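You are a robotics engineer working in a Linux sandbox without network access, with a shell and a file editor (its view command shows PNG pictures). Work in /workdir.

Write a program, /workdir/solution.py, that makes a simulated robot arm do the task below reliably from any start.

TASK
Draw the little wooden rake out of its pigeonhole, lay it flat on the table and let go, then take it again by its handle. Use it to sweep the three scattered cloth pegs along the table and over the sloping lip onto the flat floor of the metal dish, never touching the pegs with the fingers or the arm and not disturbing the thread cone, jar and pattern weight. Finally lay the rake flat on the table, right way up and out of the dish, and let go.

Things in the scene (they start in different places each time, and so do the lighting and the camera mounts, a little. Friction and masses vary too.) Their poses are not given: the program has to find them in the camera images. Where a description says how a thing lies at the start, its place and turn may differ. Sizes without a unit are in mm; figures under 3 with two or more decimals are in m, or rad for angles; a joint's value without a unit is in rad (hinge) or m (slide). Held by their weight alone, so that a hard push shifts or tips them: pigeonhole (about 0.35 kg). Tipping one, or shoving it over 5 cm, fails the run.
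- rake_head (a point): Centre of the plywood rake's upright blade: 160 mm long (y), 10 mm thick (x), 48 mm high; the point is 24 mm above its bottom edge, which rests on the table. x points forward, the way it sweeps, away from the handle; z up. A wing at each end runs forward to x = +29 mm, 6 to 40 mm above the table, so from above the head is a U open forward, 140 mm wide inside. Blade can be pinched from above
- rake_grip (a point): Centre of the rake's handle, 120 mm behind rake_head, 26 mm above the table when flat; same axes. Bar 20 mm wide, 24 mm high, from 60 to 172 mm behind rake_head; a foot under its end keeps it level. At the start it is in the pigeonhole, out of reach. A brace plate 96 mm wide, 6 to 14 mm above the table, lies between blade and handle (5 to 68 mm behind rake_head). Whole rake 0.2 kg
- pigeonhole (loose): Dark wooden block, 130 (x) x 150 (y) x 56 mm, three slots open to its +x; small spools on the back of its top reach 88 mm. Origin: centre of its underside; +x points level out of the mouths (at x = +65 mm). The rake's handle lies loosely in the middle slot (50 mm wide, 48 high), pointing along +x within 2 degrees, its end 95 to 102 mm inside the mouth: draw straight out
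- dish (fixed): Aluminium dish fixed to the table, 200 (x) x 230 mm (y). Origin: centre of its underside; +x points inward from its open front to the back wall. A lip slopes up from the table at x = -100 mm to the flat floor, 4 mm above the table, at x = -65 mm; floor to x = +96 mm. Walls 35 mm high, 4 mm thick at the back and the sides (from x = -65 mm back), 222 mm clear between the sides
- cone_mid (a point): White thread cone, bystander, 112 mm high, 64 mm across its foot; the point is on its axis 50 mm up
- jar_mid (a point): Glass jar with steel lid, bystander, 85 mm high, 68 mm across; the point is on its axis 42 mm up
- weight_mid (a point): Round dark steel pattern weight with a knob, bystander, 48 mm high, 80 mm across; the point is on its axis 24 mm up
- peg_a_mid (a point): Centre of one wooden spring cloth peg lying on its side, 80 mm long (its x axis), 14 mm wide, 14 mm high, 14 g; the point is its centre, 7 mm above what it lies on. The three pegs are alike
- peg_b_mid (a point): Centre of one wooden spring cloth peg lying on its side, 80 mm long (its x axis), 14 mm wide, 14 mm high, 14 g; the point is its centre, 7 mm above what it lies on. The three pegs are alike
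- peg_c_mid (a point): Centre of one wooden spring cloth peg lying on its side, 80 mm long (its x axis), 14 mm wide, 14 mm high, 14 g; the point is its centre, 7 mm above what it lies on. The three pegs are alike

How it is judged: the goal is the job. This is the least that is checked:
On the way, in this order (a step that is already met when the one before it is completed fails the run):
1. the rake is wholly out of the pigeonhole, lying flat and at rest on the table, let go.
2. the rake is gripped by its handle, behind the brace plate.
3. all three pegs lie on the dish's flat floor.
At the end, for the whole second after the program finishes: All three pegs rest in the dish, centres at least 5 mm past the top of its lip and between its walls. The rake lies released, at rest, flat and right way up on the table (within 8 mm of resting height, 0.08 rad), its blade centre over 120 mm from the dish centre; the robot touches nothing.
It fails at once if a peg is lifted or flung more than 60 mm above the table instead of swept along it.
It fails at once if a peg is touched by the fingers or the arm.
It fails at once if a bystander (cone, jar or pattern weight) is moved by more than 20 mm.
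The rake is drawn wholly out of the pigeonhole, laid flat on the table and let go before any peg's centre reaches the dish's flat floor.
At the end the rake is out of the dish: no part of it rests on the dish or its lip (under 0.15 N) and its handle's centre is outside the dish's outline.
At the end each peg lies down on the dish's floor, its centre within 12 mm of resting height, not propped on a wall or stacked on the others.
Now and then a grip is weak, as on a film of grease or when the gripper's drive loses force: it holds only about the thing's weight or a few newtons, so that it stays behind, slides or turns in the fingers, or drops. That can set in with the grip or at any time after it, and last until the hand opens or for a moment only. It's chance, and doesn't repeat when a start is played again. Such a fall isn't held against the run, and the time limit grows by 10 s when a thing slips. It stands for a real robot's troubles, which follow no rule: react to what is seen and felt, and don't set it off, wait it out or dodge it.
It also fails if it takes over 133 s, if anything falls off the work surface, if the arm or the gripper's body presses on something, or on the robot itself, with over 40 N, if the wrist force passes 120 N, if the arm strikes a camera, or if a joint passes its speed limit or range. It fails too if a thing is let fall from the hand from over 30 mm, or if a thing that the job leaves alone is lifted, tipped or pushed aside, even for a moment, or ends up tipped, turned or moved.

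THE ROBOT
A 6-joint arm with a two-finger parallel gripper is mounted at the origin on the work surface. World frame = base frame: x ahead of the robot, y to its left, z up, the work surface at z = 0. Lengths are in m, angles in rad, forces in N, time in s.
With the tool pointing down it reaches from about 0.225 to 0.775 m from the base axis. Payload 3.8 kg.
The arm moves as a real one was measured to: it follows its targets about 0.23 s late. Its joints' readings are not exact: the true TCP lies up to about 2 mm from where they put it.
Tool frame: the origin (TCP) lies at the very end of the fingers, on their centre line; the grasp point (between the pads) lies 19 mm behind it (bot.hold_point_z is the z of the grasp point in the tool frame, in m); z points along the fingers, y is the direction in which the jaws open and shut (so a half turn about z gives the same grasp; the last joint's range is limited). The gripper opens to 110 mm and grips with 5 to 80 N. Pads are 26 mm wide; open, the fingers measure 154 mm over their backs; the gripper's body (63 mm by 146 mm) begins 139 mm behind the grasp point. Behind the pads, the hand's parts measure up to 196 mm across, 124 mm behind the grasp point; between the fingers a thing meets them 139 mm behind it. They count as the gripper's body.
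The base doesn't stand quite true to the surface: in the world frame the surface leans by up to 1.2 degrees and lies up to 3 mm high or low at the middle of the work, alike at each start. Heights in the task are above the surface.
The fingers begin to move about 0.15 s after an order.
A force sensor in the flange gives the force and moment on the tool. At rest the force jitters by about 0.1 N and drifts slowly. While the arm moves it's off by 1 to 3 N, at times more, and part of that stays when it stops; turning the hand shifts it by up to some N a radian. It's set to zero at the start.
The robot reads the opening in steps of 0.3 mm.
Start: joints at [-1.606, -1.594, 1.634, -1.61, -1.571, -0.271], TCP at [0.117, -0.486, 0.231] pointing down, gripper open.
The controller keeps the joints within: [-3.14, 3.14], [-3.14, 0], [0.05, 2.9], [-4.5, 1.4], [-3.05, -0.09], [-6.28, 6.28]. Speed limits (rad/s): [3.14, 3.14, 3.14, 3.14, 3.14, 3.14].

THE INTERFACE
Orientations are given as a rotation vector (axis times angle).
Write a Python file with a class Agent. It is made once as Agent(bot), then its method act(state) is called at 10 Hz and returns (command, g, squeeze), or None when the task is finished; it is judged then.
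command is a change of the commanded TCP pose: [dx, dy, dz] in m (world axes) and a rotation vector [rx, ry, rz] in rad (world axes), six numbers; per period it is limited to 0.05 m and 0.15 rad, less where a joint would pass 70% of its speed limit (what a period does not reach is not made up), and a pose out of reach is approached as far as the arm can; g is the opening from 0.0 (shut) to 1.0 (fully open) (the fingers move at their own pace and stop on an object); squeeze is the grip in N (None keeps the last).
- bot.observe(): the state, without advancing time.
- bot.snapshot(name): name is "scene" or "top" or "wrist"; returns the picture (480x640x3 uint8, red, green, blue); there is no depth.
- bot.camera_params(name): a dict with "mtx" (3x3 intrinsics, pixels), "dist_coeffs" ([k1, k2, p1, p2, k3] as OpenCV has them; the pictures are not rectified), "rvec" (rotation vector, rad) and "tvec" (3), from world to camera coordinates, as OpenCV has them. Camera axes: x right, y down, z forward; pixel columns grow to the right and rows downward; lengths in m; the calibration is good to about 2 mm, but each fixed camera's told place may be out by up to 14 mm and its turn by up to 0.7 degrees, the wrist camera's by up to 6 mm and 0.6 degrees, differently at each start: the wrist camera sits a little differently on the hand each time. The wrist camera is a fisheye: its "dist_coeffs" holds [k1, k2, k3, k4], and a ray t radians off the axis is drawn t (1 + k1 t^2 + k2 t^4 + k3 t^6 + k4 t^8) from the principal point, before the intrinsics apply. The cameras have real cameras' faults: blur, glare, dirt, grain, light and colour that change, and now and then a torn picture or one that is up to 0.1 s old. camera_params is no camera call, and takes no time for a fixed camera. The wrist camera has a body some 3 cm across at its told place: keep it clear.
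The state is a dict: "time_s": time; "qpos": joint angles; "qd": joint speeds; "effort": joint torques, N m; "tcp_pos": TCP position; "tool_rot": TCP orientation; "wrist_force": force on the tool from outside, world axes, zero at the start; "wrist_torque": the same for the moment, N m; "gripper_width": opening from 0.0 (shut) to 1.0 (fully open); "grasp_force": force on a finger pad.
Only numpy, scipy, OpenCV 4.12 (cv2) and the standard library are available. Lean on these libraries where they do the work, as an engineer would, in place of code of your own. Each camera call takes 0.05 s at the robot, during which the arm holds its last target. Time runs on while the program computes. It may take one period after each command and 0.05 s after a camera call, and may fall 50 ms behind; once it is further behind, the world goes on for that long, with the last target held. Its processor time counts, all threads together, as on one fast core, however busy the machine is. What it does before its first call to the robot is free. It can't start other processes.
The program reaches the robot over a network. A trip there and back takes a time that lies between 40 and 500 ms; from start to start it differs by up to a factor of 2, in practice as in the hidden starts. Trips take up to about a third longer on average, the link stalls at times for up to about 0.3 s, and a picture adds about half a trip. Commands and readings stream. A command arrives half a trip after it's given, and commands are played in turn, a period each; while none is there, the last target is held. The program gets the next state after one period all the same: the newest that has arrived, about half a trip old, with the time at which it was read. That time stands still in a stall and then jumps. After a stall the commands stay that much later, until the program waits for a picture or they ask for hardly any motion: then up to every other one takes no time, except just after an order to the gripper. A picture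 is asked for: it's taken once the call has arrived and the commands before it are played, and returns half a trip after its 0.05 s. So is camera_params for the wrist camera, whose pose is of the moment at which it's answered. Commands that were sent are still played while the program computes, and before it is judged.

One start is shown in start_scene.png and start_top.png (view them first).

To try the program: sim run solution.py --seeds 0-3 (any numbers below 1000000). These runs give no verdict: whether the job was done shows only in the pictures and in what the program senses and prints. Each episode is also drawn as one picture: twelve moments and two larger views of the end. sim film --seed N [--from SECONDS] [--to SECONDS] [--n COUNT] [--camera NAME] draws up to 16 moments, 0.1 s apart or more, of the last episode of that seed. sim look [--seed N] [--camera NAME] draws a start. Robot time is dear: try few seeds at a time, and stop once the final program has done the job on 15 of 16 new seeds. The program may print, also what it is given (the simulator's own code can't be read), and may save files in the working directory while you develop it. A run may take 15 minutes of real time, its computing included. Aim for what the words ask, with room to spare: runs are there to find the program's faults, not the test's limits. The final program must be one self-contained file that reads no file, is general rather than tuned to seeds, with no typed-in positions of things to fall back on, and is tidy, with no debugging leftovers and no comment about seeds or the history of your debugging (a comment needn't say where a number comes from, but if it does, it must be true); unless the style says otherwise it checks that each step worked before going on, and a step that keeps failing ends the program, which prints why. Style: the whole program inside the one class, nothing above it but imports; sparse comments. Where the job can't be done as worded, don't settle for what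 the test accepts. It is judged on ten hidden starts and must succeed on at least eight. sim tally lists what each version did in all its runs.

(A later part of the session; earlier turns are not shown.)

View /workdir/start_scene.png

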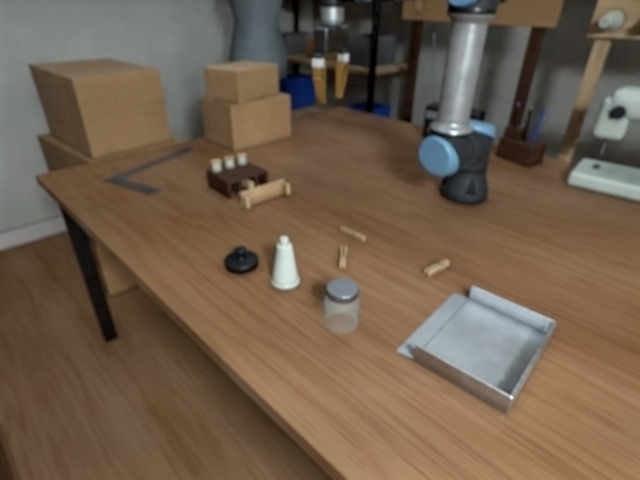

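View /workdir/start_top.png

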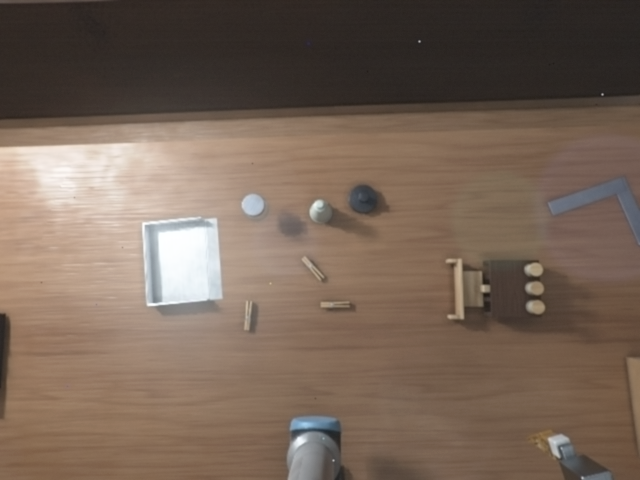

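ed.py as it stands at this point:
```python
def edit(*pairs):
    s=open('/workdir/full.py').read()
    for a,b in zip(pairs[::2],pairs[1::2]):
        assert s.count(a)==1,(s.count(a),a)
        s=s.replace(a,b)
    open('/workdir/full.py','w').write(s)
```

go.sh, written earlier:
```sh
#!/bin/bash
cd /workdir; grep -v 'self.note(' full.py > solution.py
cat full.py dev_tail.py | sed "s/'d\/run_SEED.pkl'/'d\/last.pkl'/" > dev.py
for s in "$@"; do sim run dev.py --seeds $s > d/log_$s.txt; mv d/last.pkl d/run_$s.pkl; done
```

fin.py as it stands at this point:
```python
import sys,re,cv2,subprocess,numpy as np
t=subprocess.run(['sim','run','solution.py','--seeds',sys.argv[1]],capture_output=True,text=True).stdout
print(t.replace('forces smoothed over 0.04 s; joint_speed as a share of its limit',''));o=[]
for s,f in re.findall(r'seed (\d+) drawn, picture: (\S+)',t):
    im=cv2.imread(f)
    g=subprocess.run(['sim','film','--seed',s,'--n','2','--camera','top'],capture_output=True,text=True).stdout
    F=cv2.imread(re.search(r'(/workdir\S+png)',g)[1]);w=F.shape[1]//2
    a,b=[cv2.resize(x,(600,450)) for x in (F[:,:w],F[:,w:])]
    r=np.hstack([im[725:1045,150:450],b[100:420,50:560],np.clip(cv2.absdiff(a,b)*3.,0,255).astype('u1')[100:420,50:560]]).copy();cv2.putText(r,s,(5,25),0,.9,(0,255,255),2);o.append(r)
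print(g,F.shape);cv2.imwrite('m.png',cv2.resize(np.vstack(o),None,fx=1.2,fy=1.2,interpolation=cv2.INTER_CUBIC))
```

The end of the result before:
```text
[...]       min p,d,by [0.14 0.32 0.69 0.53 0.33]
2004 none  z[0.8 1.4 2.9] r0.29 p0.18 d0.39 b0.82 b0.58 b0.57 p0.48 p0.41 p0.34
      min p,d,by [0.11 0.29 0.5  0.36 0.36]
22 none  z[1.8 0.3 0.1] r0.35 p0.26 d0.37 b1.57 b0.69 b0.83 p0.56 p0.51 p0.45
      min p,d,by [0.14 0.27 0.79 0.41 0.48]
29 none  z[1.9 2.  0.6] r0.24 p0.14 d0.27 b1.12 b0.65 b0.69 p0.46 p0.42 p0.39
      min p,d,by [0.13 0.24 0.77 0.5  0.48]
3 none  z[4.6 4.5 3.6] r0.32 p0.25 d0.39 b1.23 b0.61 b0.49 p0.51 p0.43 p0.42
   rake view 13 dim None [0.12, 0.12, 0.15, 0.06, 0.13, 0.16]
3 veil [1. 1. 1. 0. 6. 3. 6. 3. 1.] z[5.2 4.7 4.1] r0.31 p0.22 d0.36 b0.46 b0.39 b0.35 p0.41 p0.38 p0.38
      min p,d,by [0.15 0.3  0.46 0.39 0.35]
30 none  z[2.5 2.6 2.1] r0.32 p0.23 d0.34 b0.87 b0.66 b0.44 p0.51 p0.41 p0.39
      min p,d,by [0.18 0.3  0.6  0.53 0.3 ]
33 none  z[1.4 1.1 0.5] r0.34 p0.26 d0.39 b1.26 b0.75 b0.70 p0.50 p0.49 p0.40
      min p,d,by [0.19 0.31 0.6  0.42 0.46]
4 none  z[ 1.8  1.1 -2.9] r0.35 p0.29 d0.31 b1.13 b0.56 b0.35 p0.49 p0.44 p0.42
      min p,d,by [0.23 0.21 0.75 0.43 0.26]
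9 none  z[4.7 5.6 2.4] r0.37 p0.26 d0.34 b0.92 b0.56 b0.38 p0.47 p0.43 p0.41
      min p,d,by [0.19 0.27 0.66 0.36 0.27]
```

```bash
cd /workdir; python3 -c "
from ed import edit
edit('if score > .19 else','if score > .2 else')"; ./go.sh; grep -n -i -E 'note|seed|debug' solution.py; awk 'length>120' solution.py; md5sum solution.py; sed -i 's/fx=1.2,fy=1.2/fx=1.1,fy=1.1/' fin.py; python3 fin.py 2004 | grep -v picture; cp m.png m0.png;  python3 fin.py 3000-3003 | grep -v picture; python3 -c "
import cv2,numpy as np;cv2.imwrite('m1.png',np.vstack([cv2.imread('m0.png'),cv2.imread('m.png')]))"
```

View /workdir/m1.png

```text
7994d0a8edb03b9ef01fb318007d6c74  solution.py
seed 2004: ran (78.77 s, 7.02 s of it while the program computed)
  peaks (): {'wrist_N': 19.7, 'joint_speed': 0.46}
  printed:
    done: three pegs in the dish, rake on the table
1 run

 (450, 1200, 3)
seed 3000: ran (80.2 s, 6.67 s of it while the program computed)
  peaks (): {'wrist_N': 21.6, 'joint_speed': 0.47}
  printed:
    done: three pegs in the dish, rake on the table
seed 3001: ran (80.48 s, 6.64 s of it while the program computed)
  peaks (): {'wrist_N': 28.47, 'joint_speed': 0.46}
  printed:
    done: three pegs in the dish, rake on the table
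seed 3002: ran (75.37 s, 6.5 s of it while the program computed)
  peaks (): {'wrist_N': 16.35, 'joint_speed': 0.47}
  printed:
    done: three pegs in the dish, rake on the table
seed 3003: ran (63.03 s, 5.94 s of it while the program computed)
  peaks (): {'wrist_N': 16.42, 'joint_speed': 0.46}
  printed:
    done: three pegs in the dish, rake on the table
4 run

 (450, 1200, 3)
```

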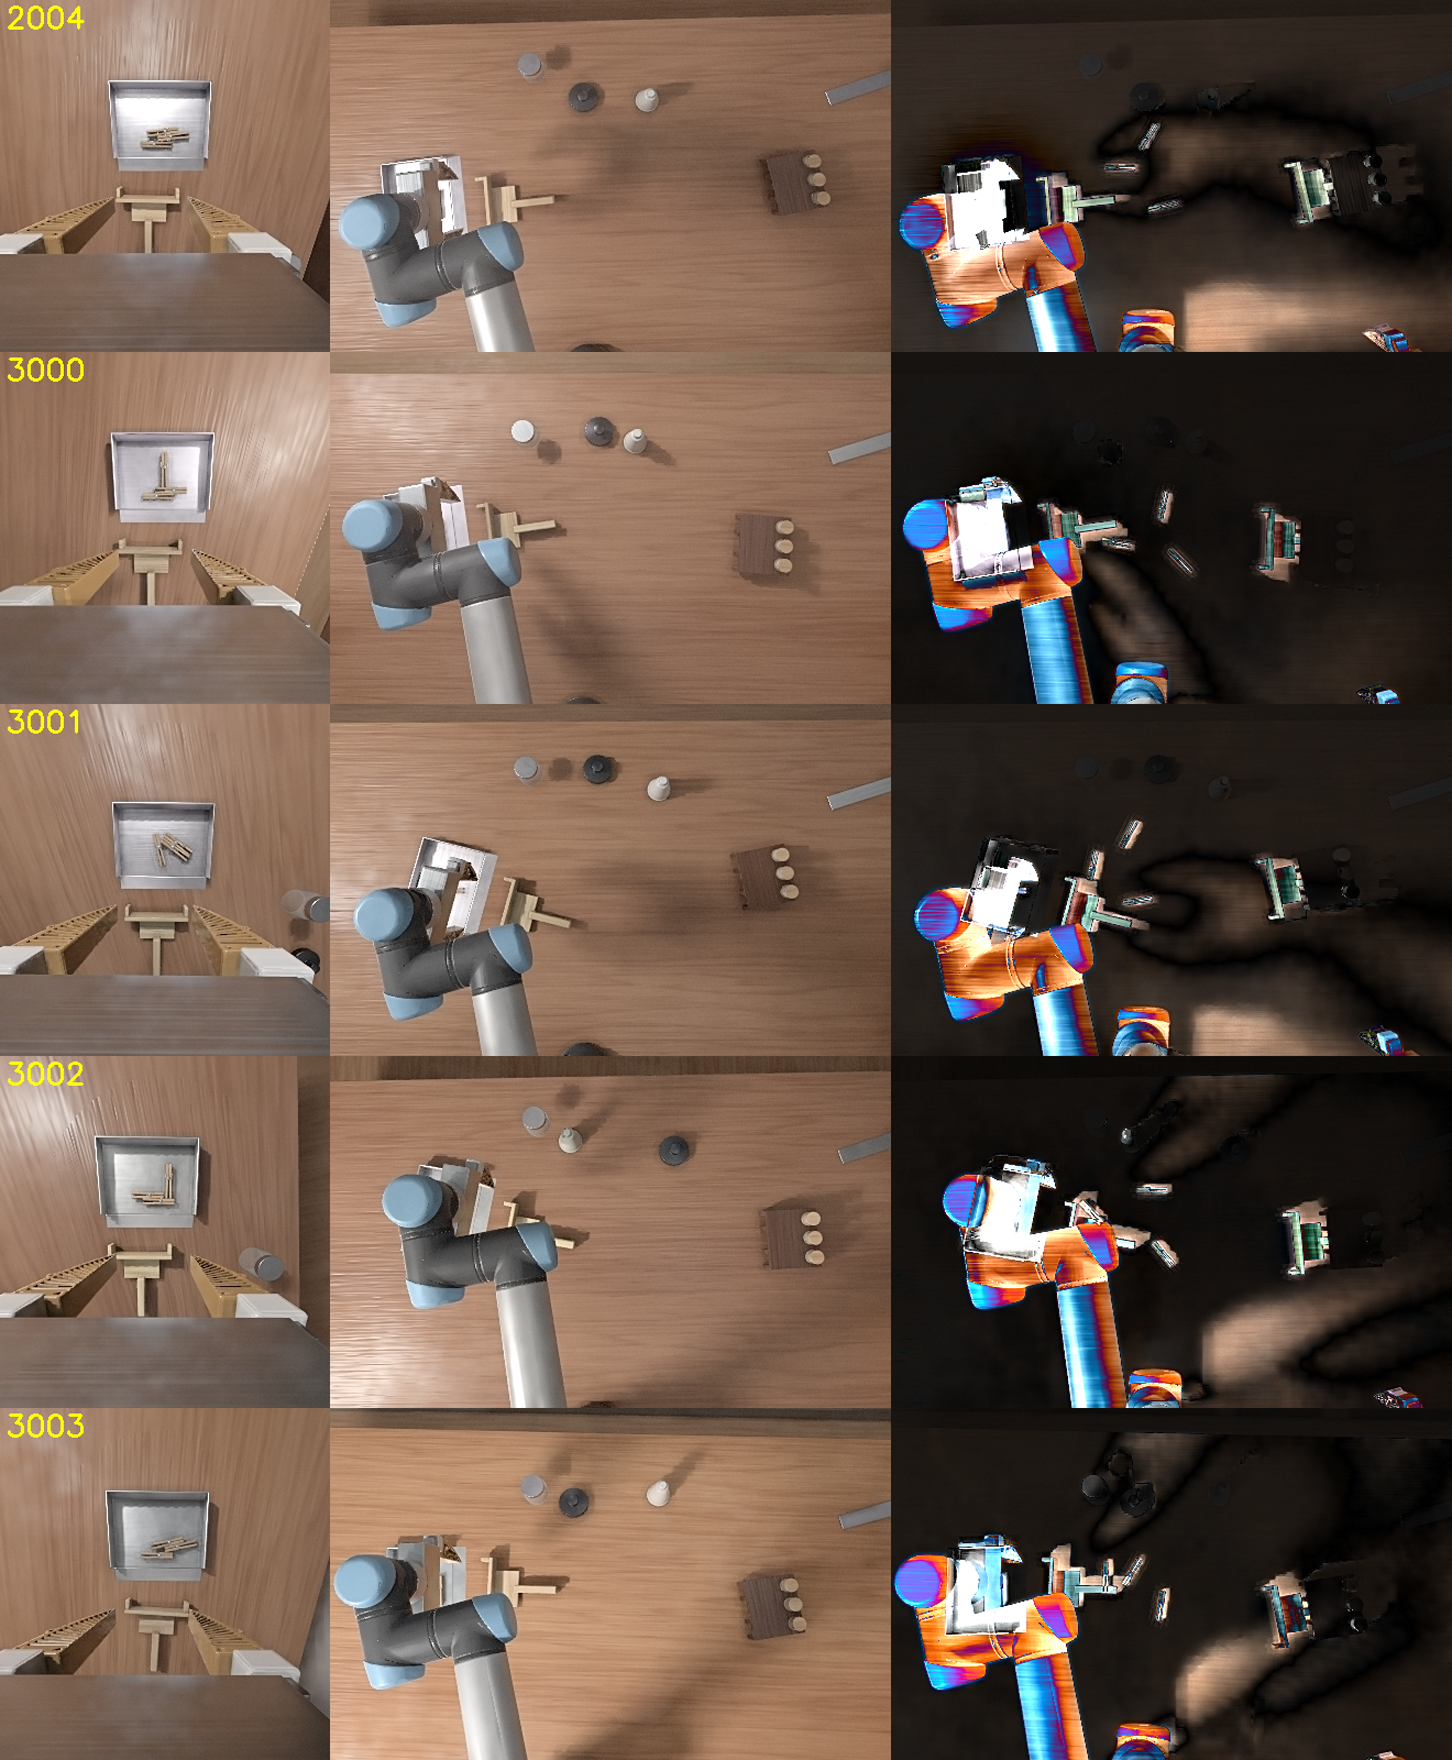

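```bash
cd /workdir; python3 fin.py 3004-3007 | grep -v picture; cp m.png m2.png
```

View /workdir/m2.png

```text
seed 3004: ran (76.85 s, 6.08 s of it while the program computed)
  peaks (): {'wrist_N': 15.51, 'joint_speed': 0.47}
  printed:
    done: three pegs in the dish, rake on the table
seed 3005: ran (94.63 s, 7.35 s of it while the program computed)
  peaks (): {'wrist_N': 18.12, 'joint_speed': 0.46}
  printed:
    sweeping: the rake does not sit right in the fingers
    done: three pegs in the dish, rake on the table
seed 3006: ran (87.99 s, 7.74 s of it while the program computed)
  peaks (): {'wrist_N': 19.19, 'joint_speed': 0.47}
  printed:
    done: three pegs in the dish, rake on the table
seed 3007: ran (102.68 s, 14.97 s of it while the program computed)
  peaks (): {'wrist_N': 19.21, 'joint_speed': 0.47}
  printed:
    stopped: no peg is seen on the table, but only 2 are counted in the dish
4 run

 (450, 1200, 3)
```

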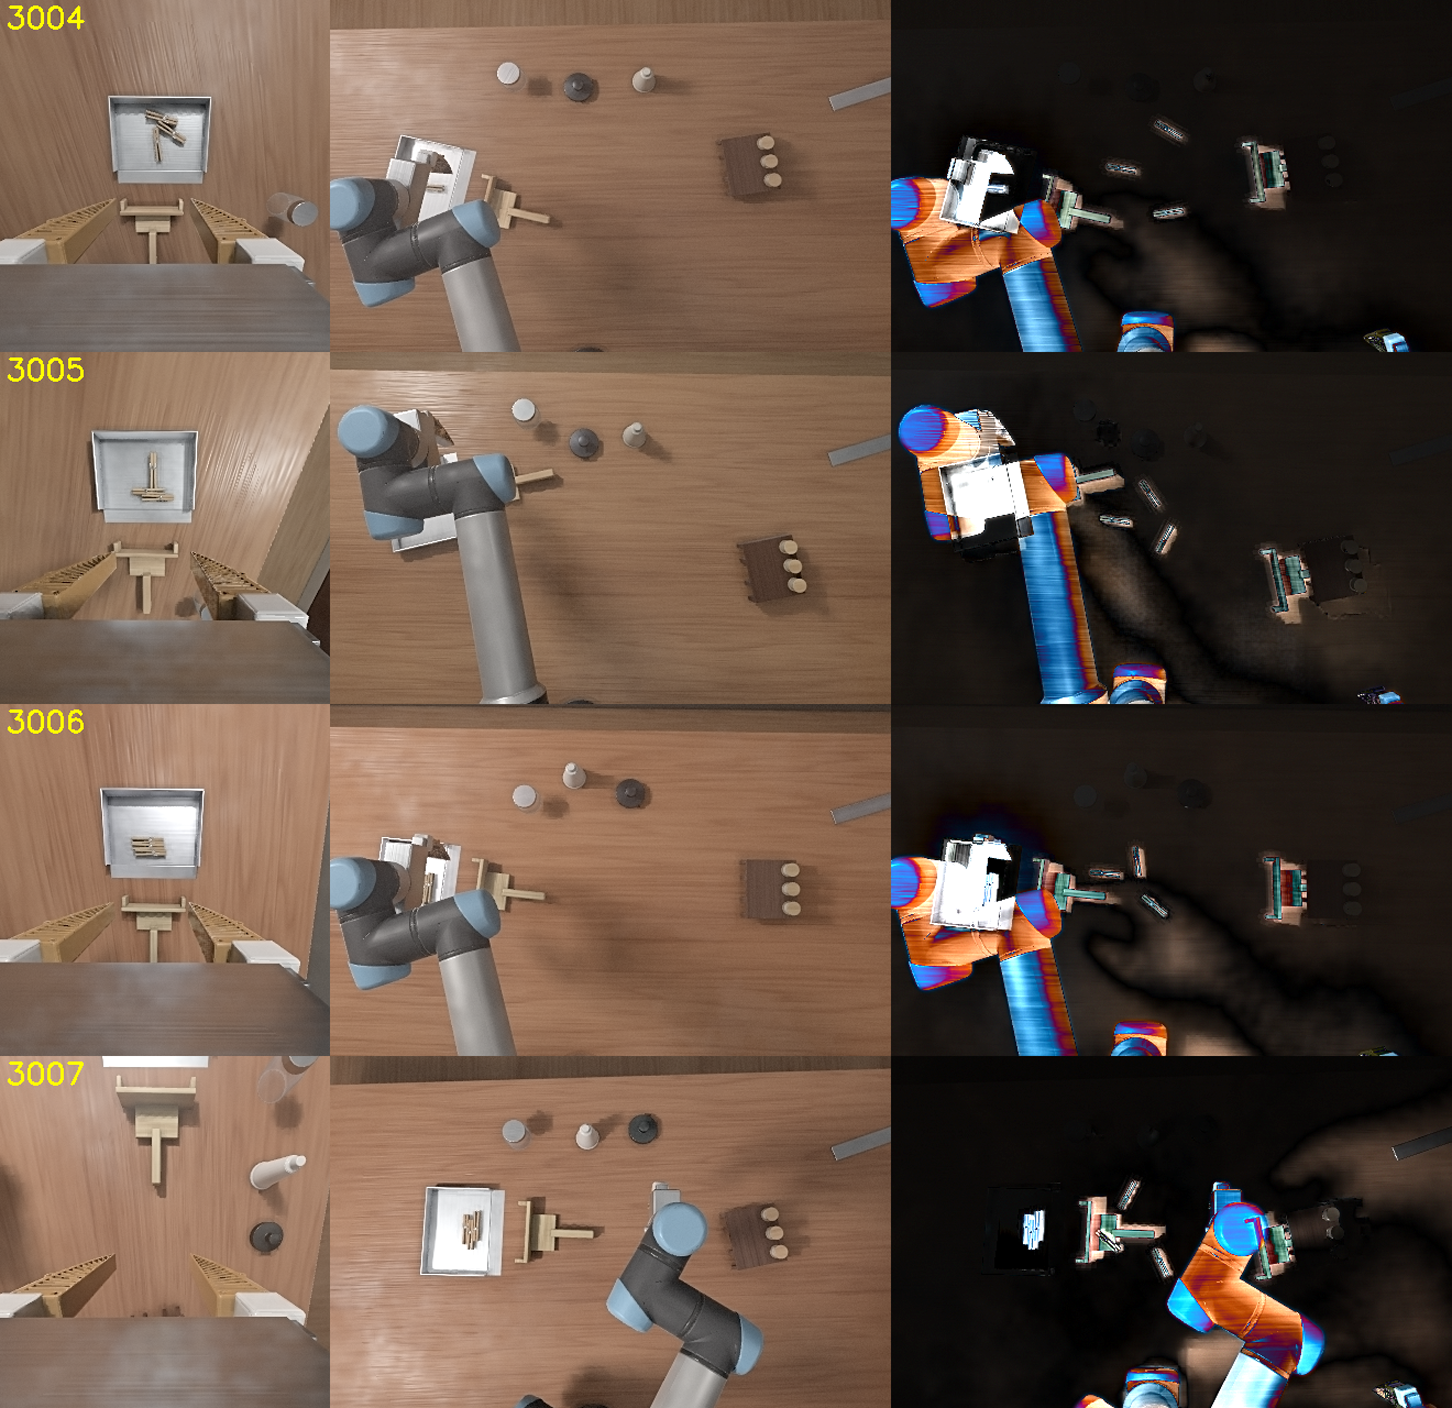

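```bash
cd /workdir; python3 fin.py 3008-3011 | grep -v picture; cp m.png m3.png
```

View /workdir/m3.png

```text
seed 3008: ran (88.31 s, 6.39 s of it while the program computed)
  peaks (): {'wrist_N': 19.87, 'joint_speed': 0.46}
  printed:
    sweeping: the rake does not sit right in the fingers
    done: three pegs in the dish, rake on the table
seed 3009: ran (66.49 s, 6.16 s of it while the program computed)
  peaks (): {'wrist_N': 17.55, 'joint_speed': 0.47}
  printed:
    done: three pegs in the dish, rake on the table
seed 3010: ran (74.96 s, 6.66 s of it while the program computed)
  peaks (): {'wrist_N': 17.12, 'joint_speed': 0.47}
  printed:
    done: three pegs in the dish, rake on the table
seed 3011: ran (73.47 s, 6.2 s of it while the program computed)
  peaks (): {'wrist_N': 16.14, 'joint_speed': 0.47}
  printed:
    done: three pegs in the dish, rake on the table
4 run

 (450, 1200, 3)
```

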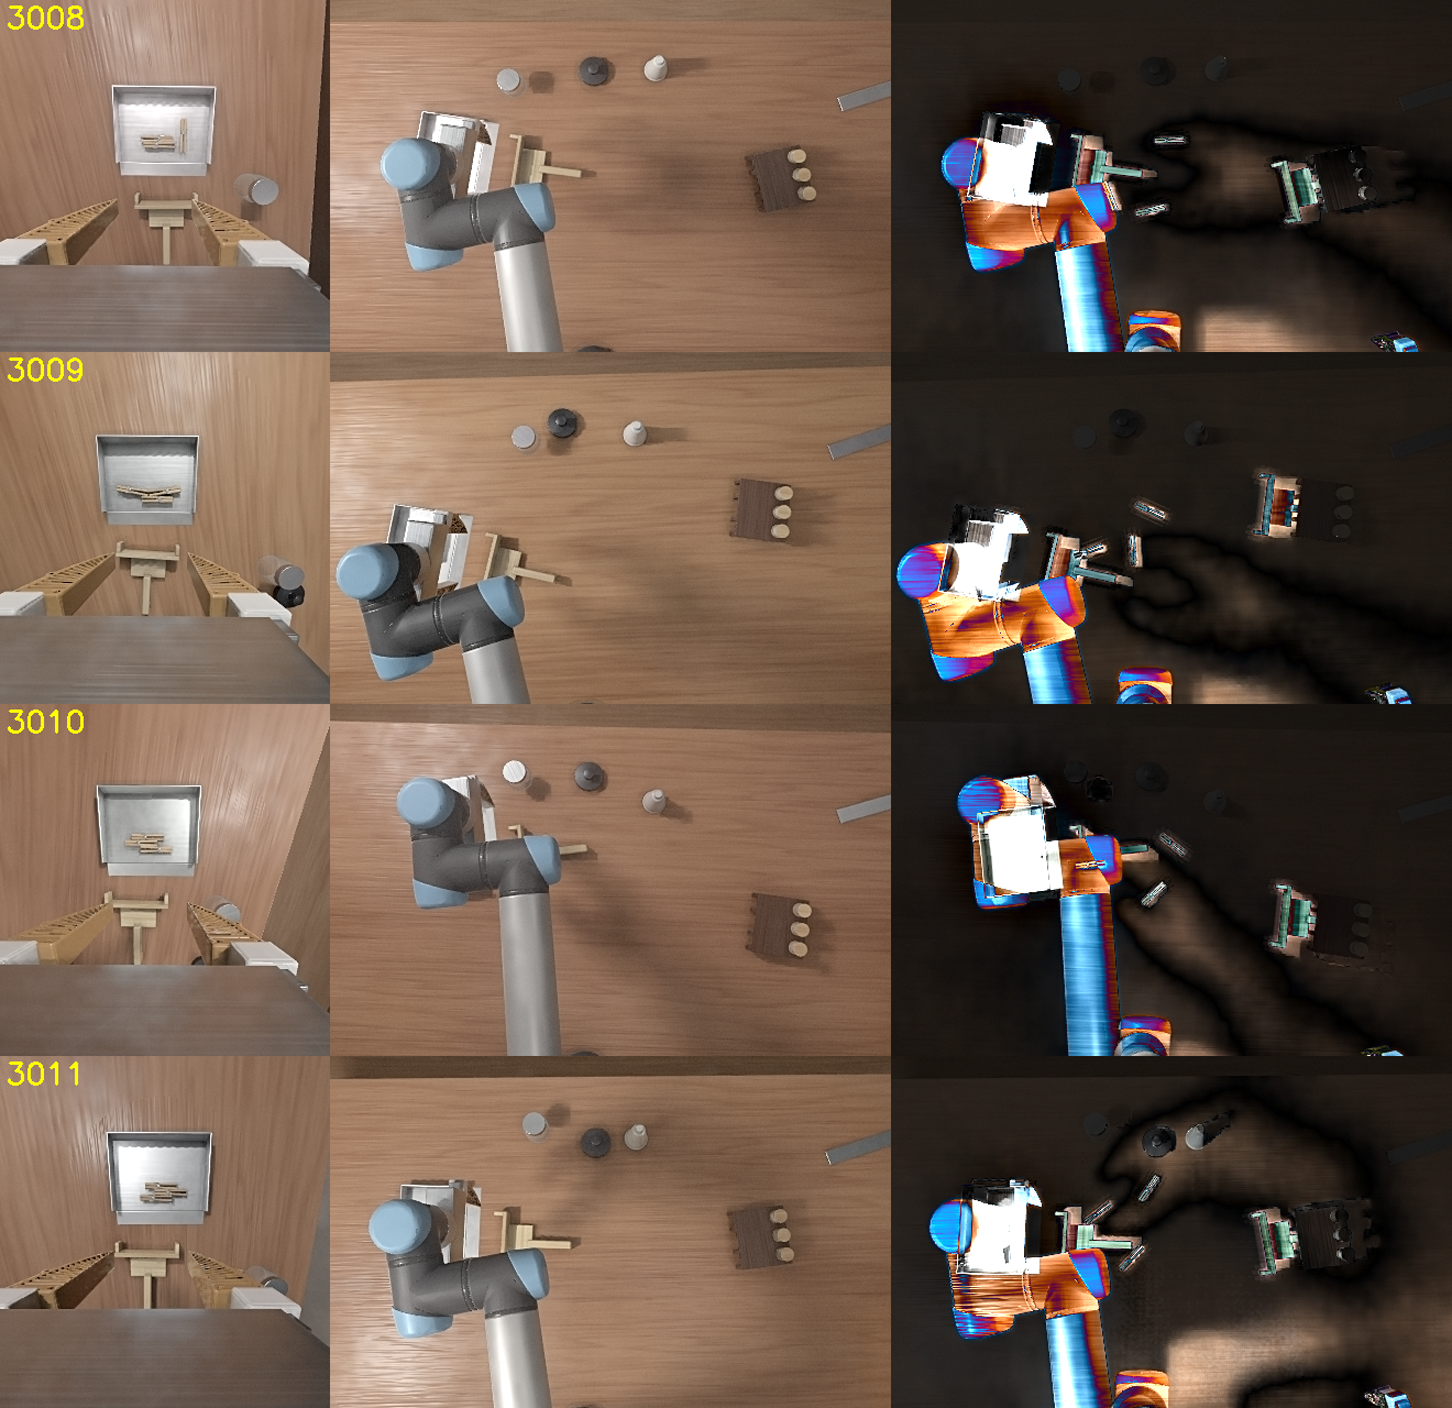

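```bash
cd /workdir; python3 fin.py 3012-3015 | grep -v picture; cp m.png m4.png; md5sum solution.py; sim tally | tail -12; cp $(sim film --seed 3012 --from 33 --to 72 --n 16 | grep -o '/workdir.*png') m5.png
```

View /workdir/m4.png

View /workdir/m5.png

```text
seed 3012: ran (75.45 s, 6.62 s of it while the program computed)
  peaks (): {'wrist_N': 15.47, 'joint_speed': 0.47}
  printed:
    done: three pegs in the dish, rake on the table
seed 3013: ran (92.81 s, 7.96 s of it while the program computed)
  peaks (): {'wrist_N': 21.9, 'joint_speed': 0.48}
  printed:
    done: three pegs in the dish, rake on the table
seed 3014: ran (91.0 s, 7.53 s of it while the program computed)
  peaks (): {'wrist_N': 16.01, 'joint_speed': 0.45}
  printed:
    done: three pegs in the dish, rake on the table
seed 3015: ran (76.63 s, 6.47 s of it while the program computed)
  peaks (): {'wrist_N': 15.56, 'joint_speed': 0.46}
  printed:
    done: three pegs in the dish, rake on the table
4 run

 (450, 1200, 3)
7994d0a8edb03b9ef01fb318007d6c74  solution.py
version 5, dev.py: 2 runs, on seeds 11,20; peak wrist force 40 N, highest fall 0 mm, largest shift of a thing to be left alone 0 mm
version 6, dev.py: 6 runs, on seeds 4,9,11,16,20,29; peak wrist force 40 N, highest fall 0 mm, largest shift of a thing to be left alone 0 mm
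version 7, dev.py: 6 runs, on seeds 1,9,15,22,30,33; peak wrist force 26 N, highest fall 0 mm, largest shift of a thing to be left alone 0 mm
version 8, devi.py: 1 runs, on seeds 2; peak wrist force 20 N, highest fall 0 mm, largest shift of a thing to be left alone 0 mm
version 9, devi.py: 1 runs, on seeds 3; peak wrist force 24 N, highest fall 0 mm, largest shift of a thing to be left alone 0 mm
version 10, devi.py: 1 runs, on seeds 16; peak wrist force 17 N, highest fall 5 mm, largest shift of a thing to be left alone 0 mm
version 11, solution.py: 8 runs, on seeds 1000-1007; peak wrist force 42 N, highest fall 0 mm, largest shift of a thing to be left alone 0 mm
version 12, dev.py: 2 runs, on seeds 1004-1005; peak wrist force 42 N, highest fall 0 mm, largest shift of a thing to be left alone 0 mm
version 13, devi.py: 1 runs, on seeds 1005; peak wrist force 19 N, highest fall 0 mm, largest shift of a thing to be left alone 0 mm
version 14, dev.py: 3 runs, on seeds 1004-1005,2004; peak wrist force 23 N, highest fall 0 mm, largest shift of a thing to be left alone 0 mm
version 15, solution.py: 8 runs, on seeds 2000-2007; peak wrist force 24 N, highest fall 0 mm, largest shift of a thing to be left alone 0 mm
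version 16, solution.py as it stands: 17 runs, on seeds 2004,3000-3015; peak wrist force 28 N, highest fall 0 mm, largest shift of a thing to be left alone 0 mm
```

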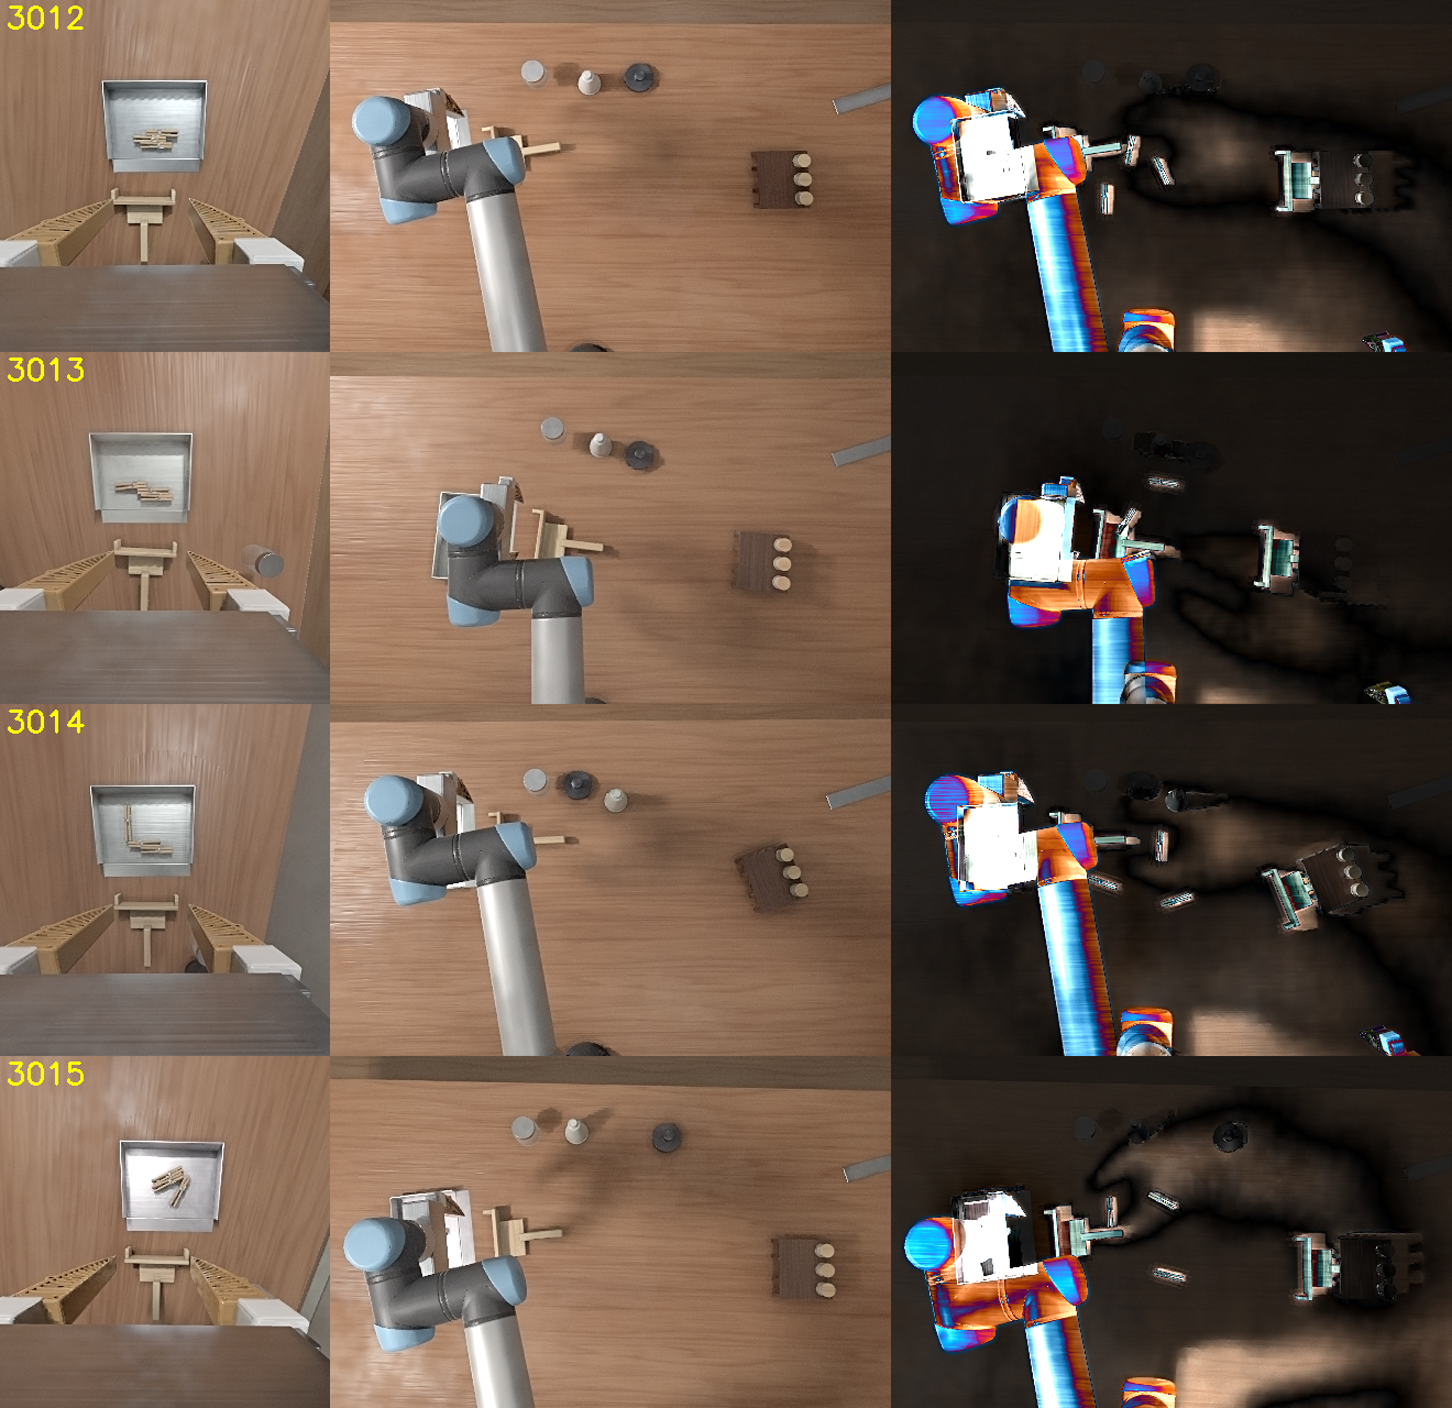

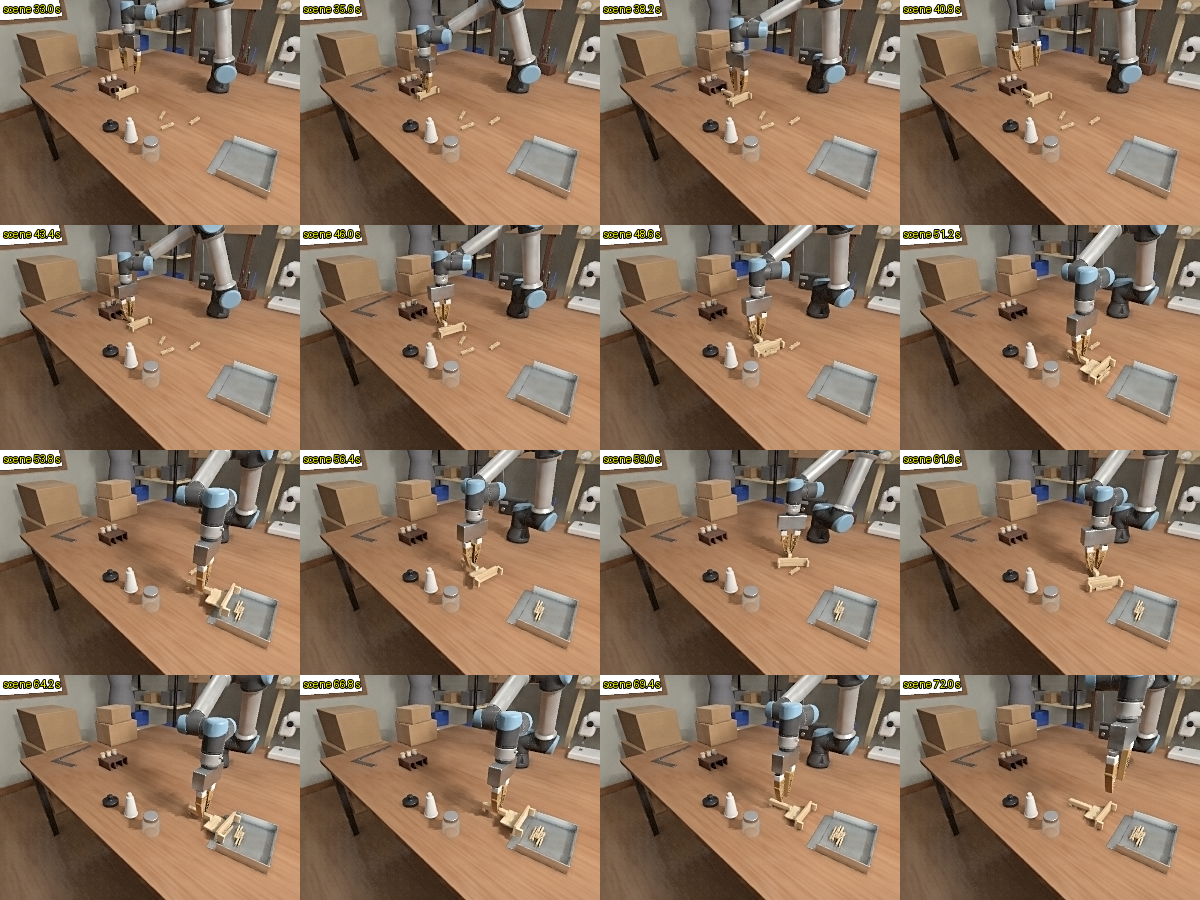

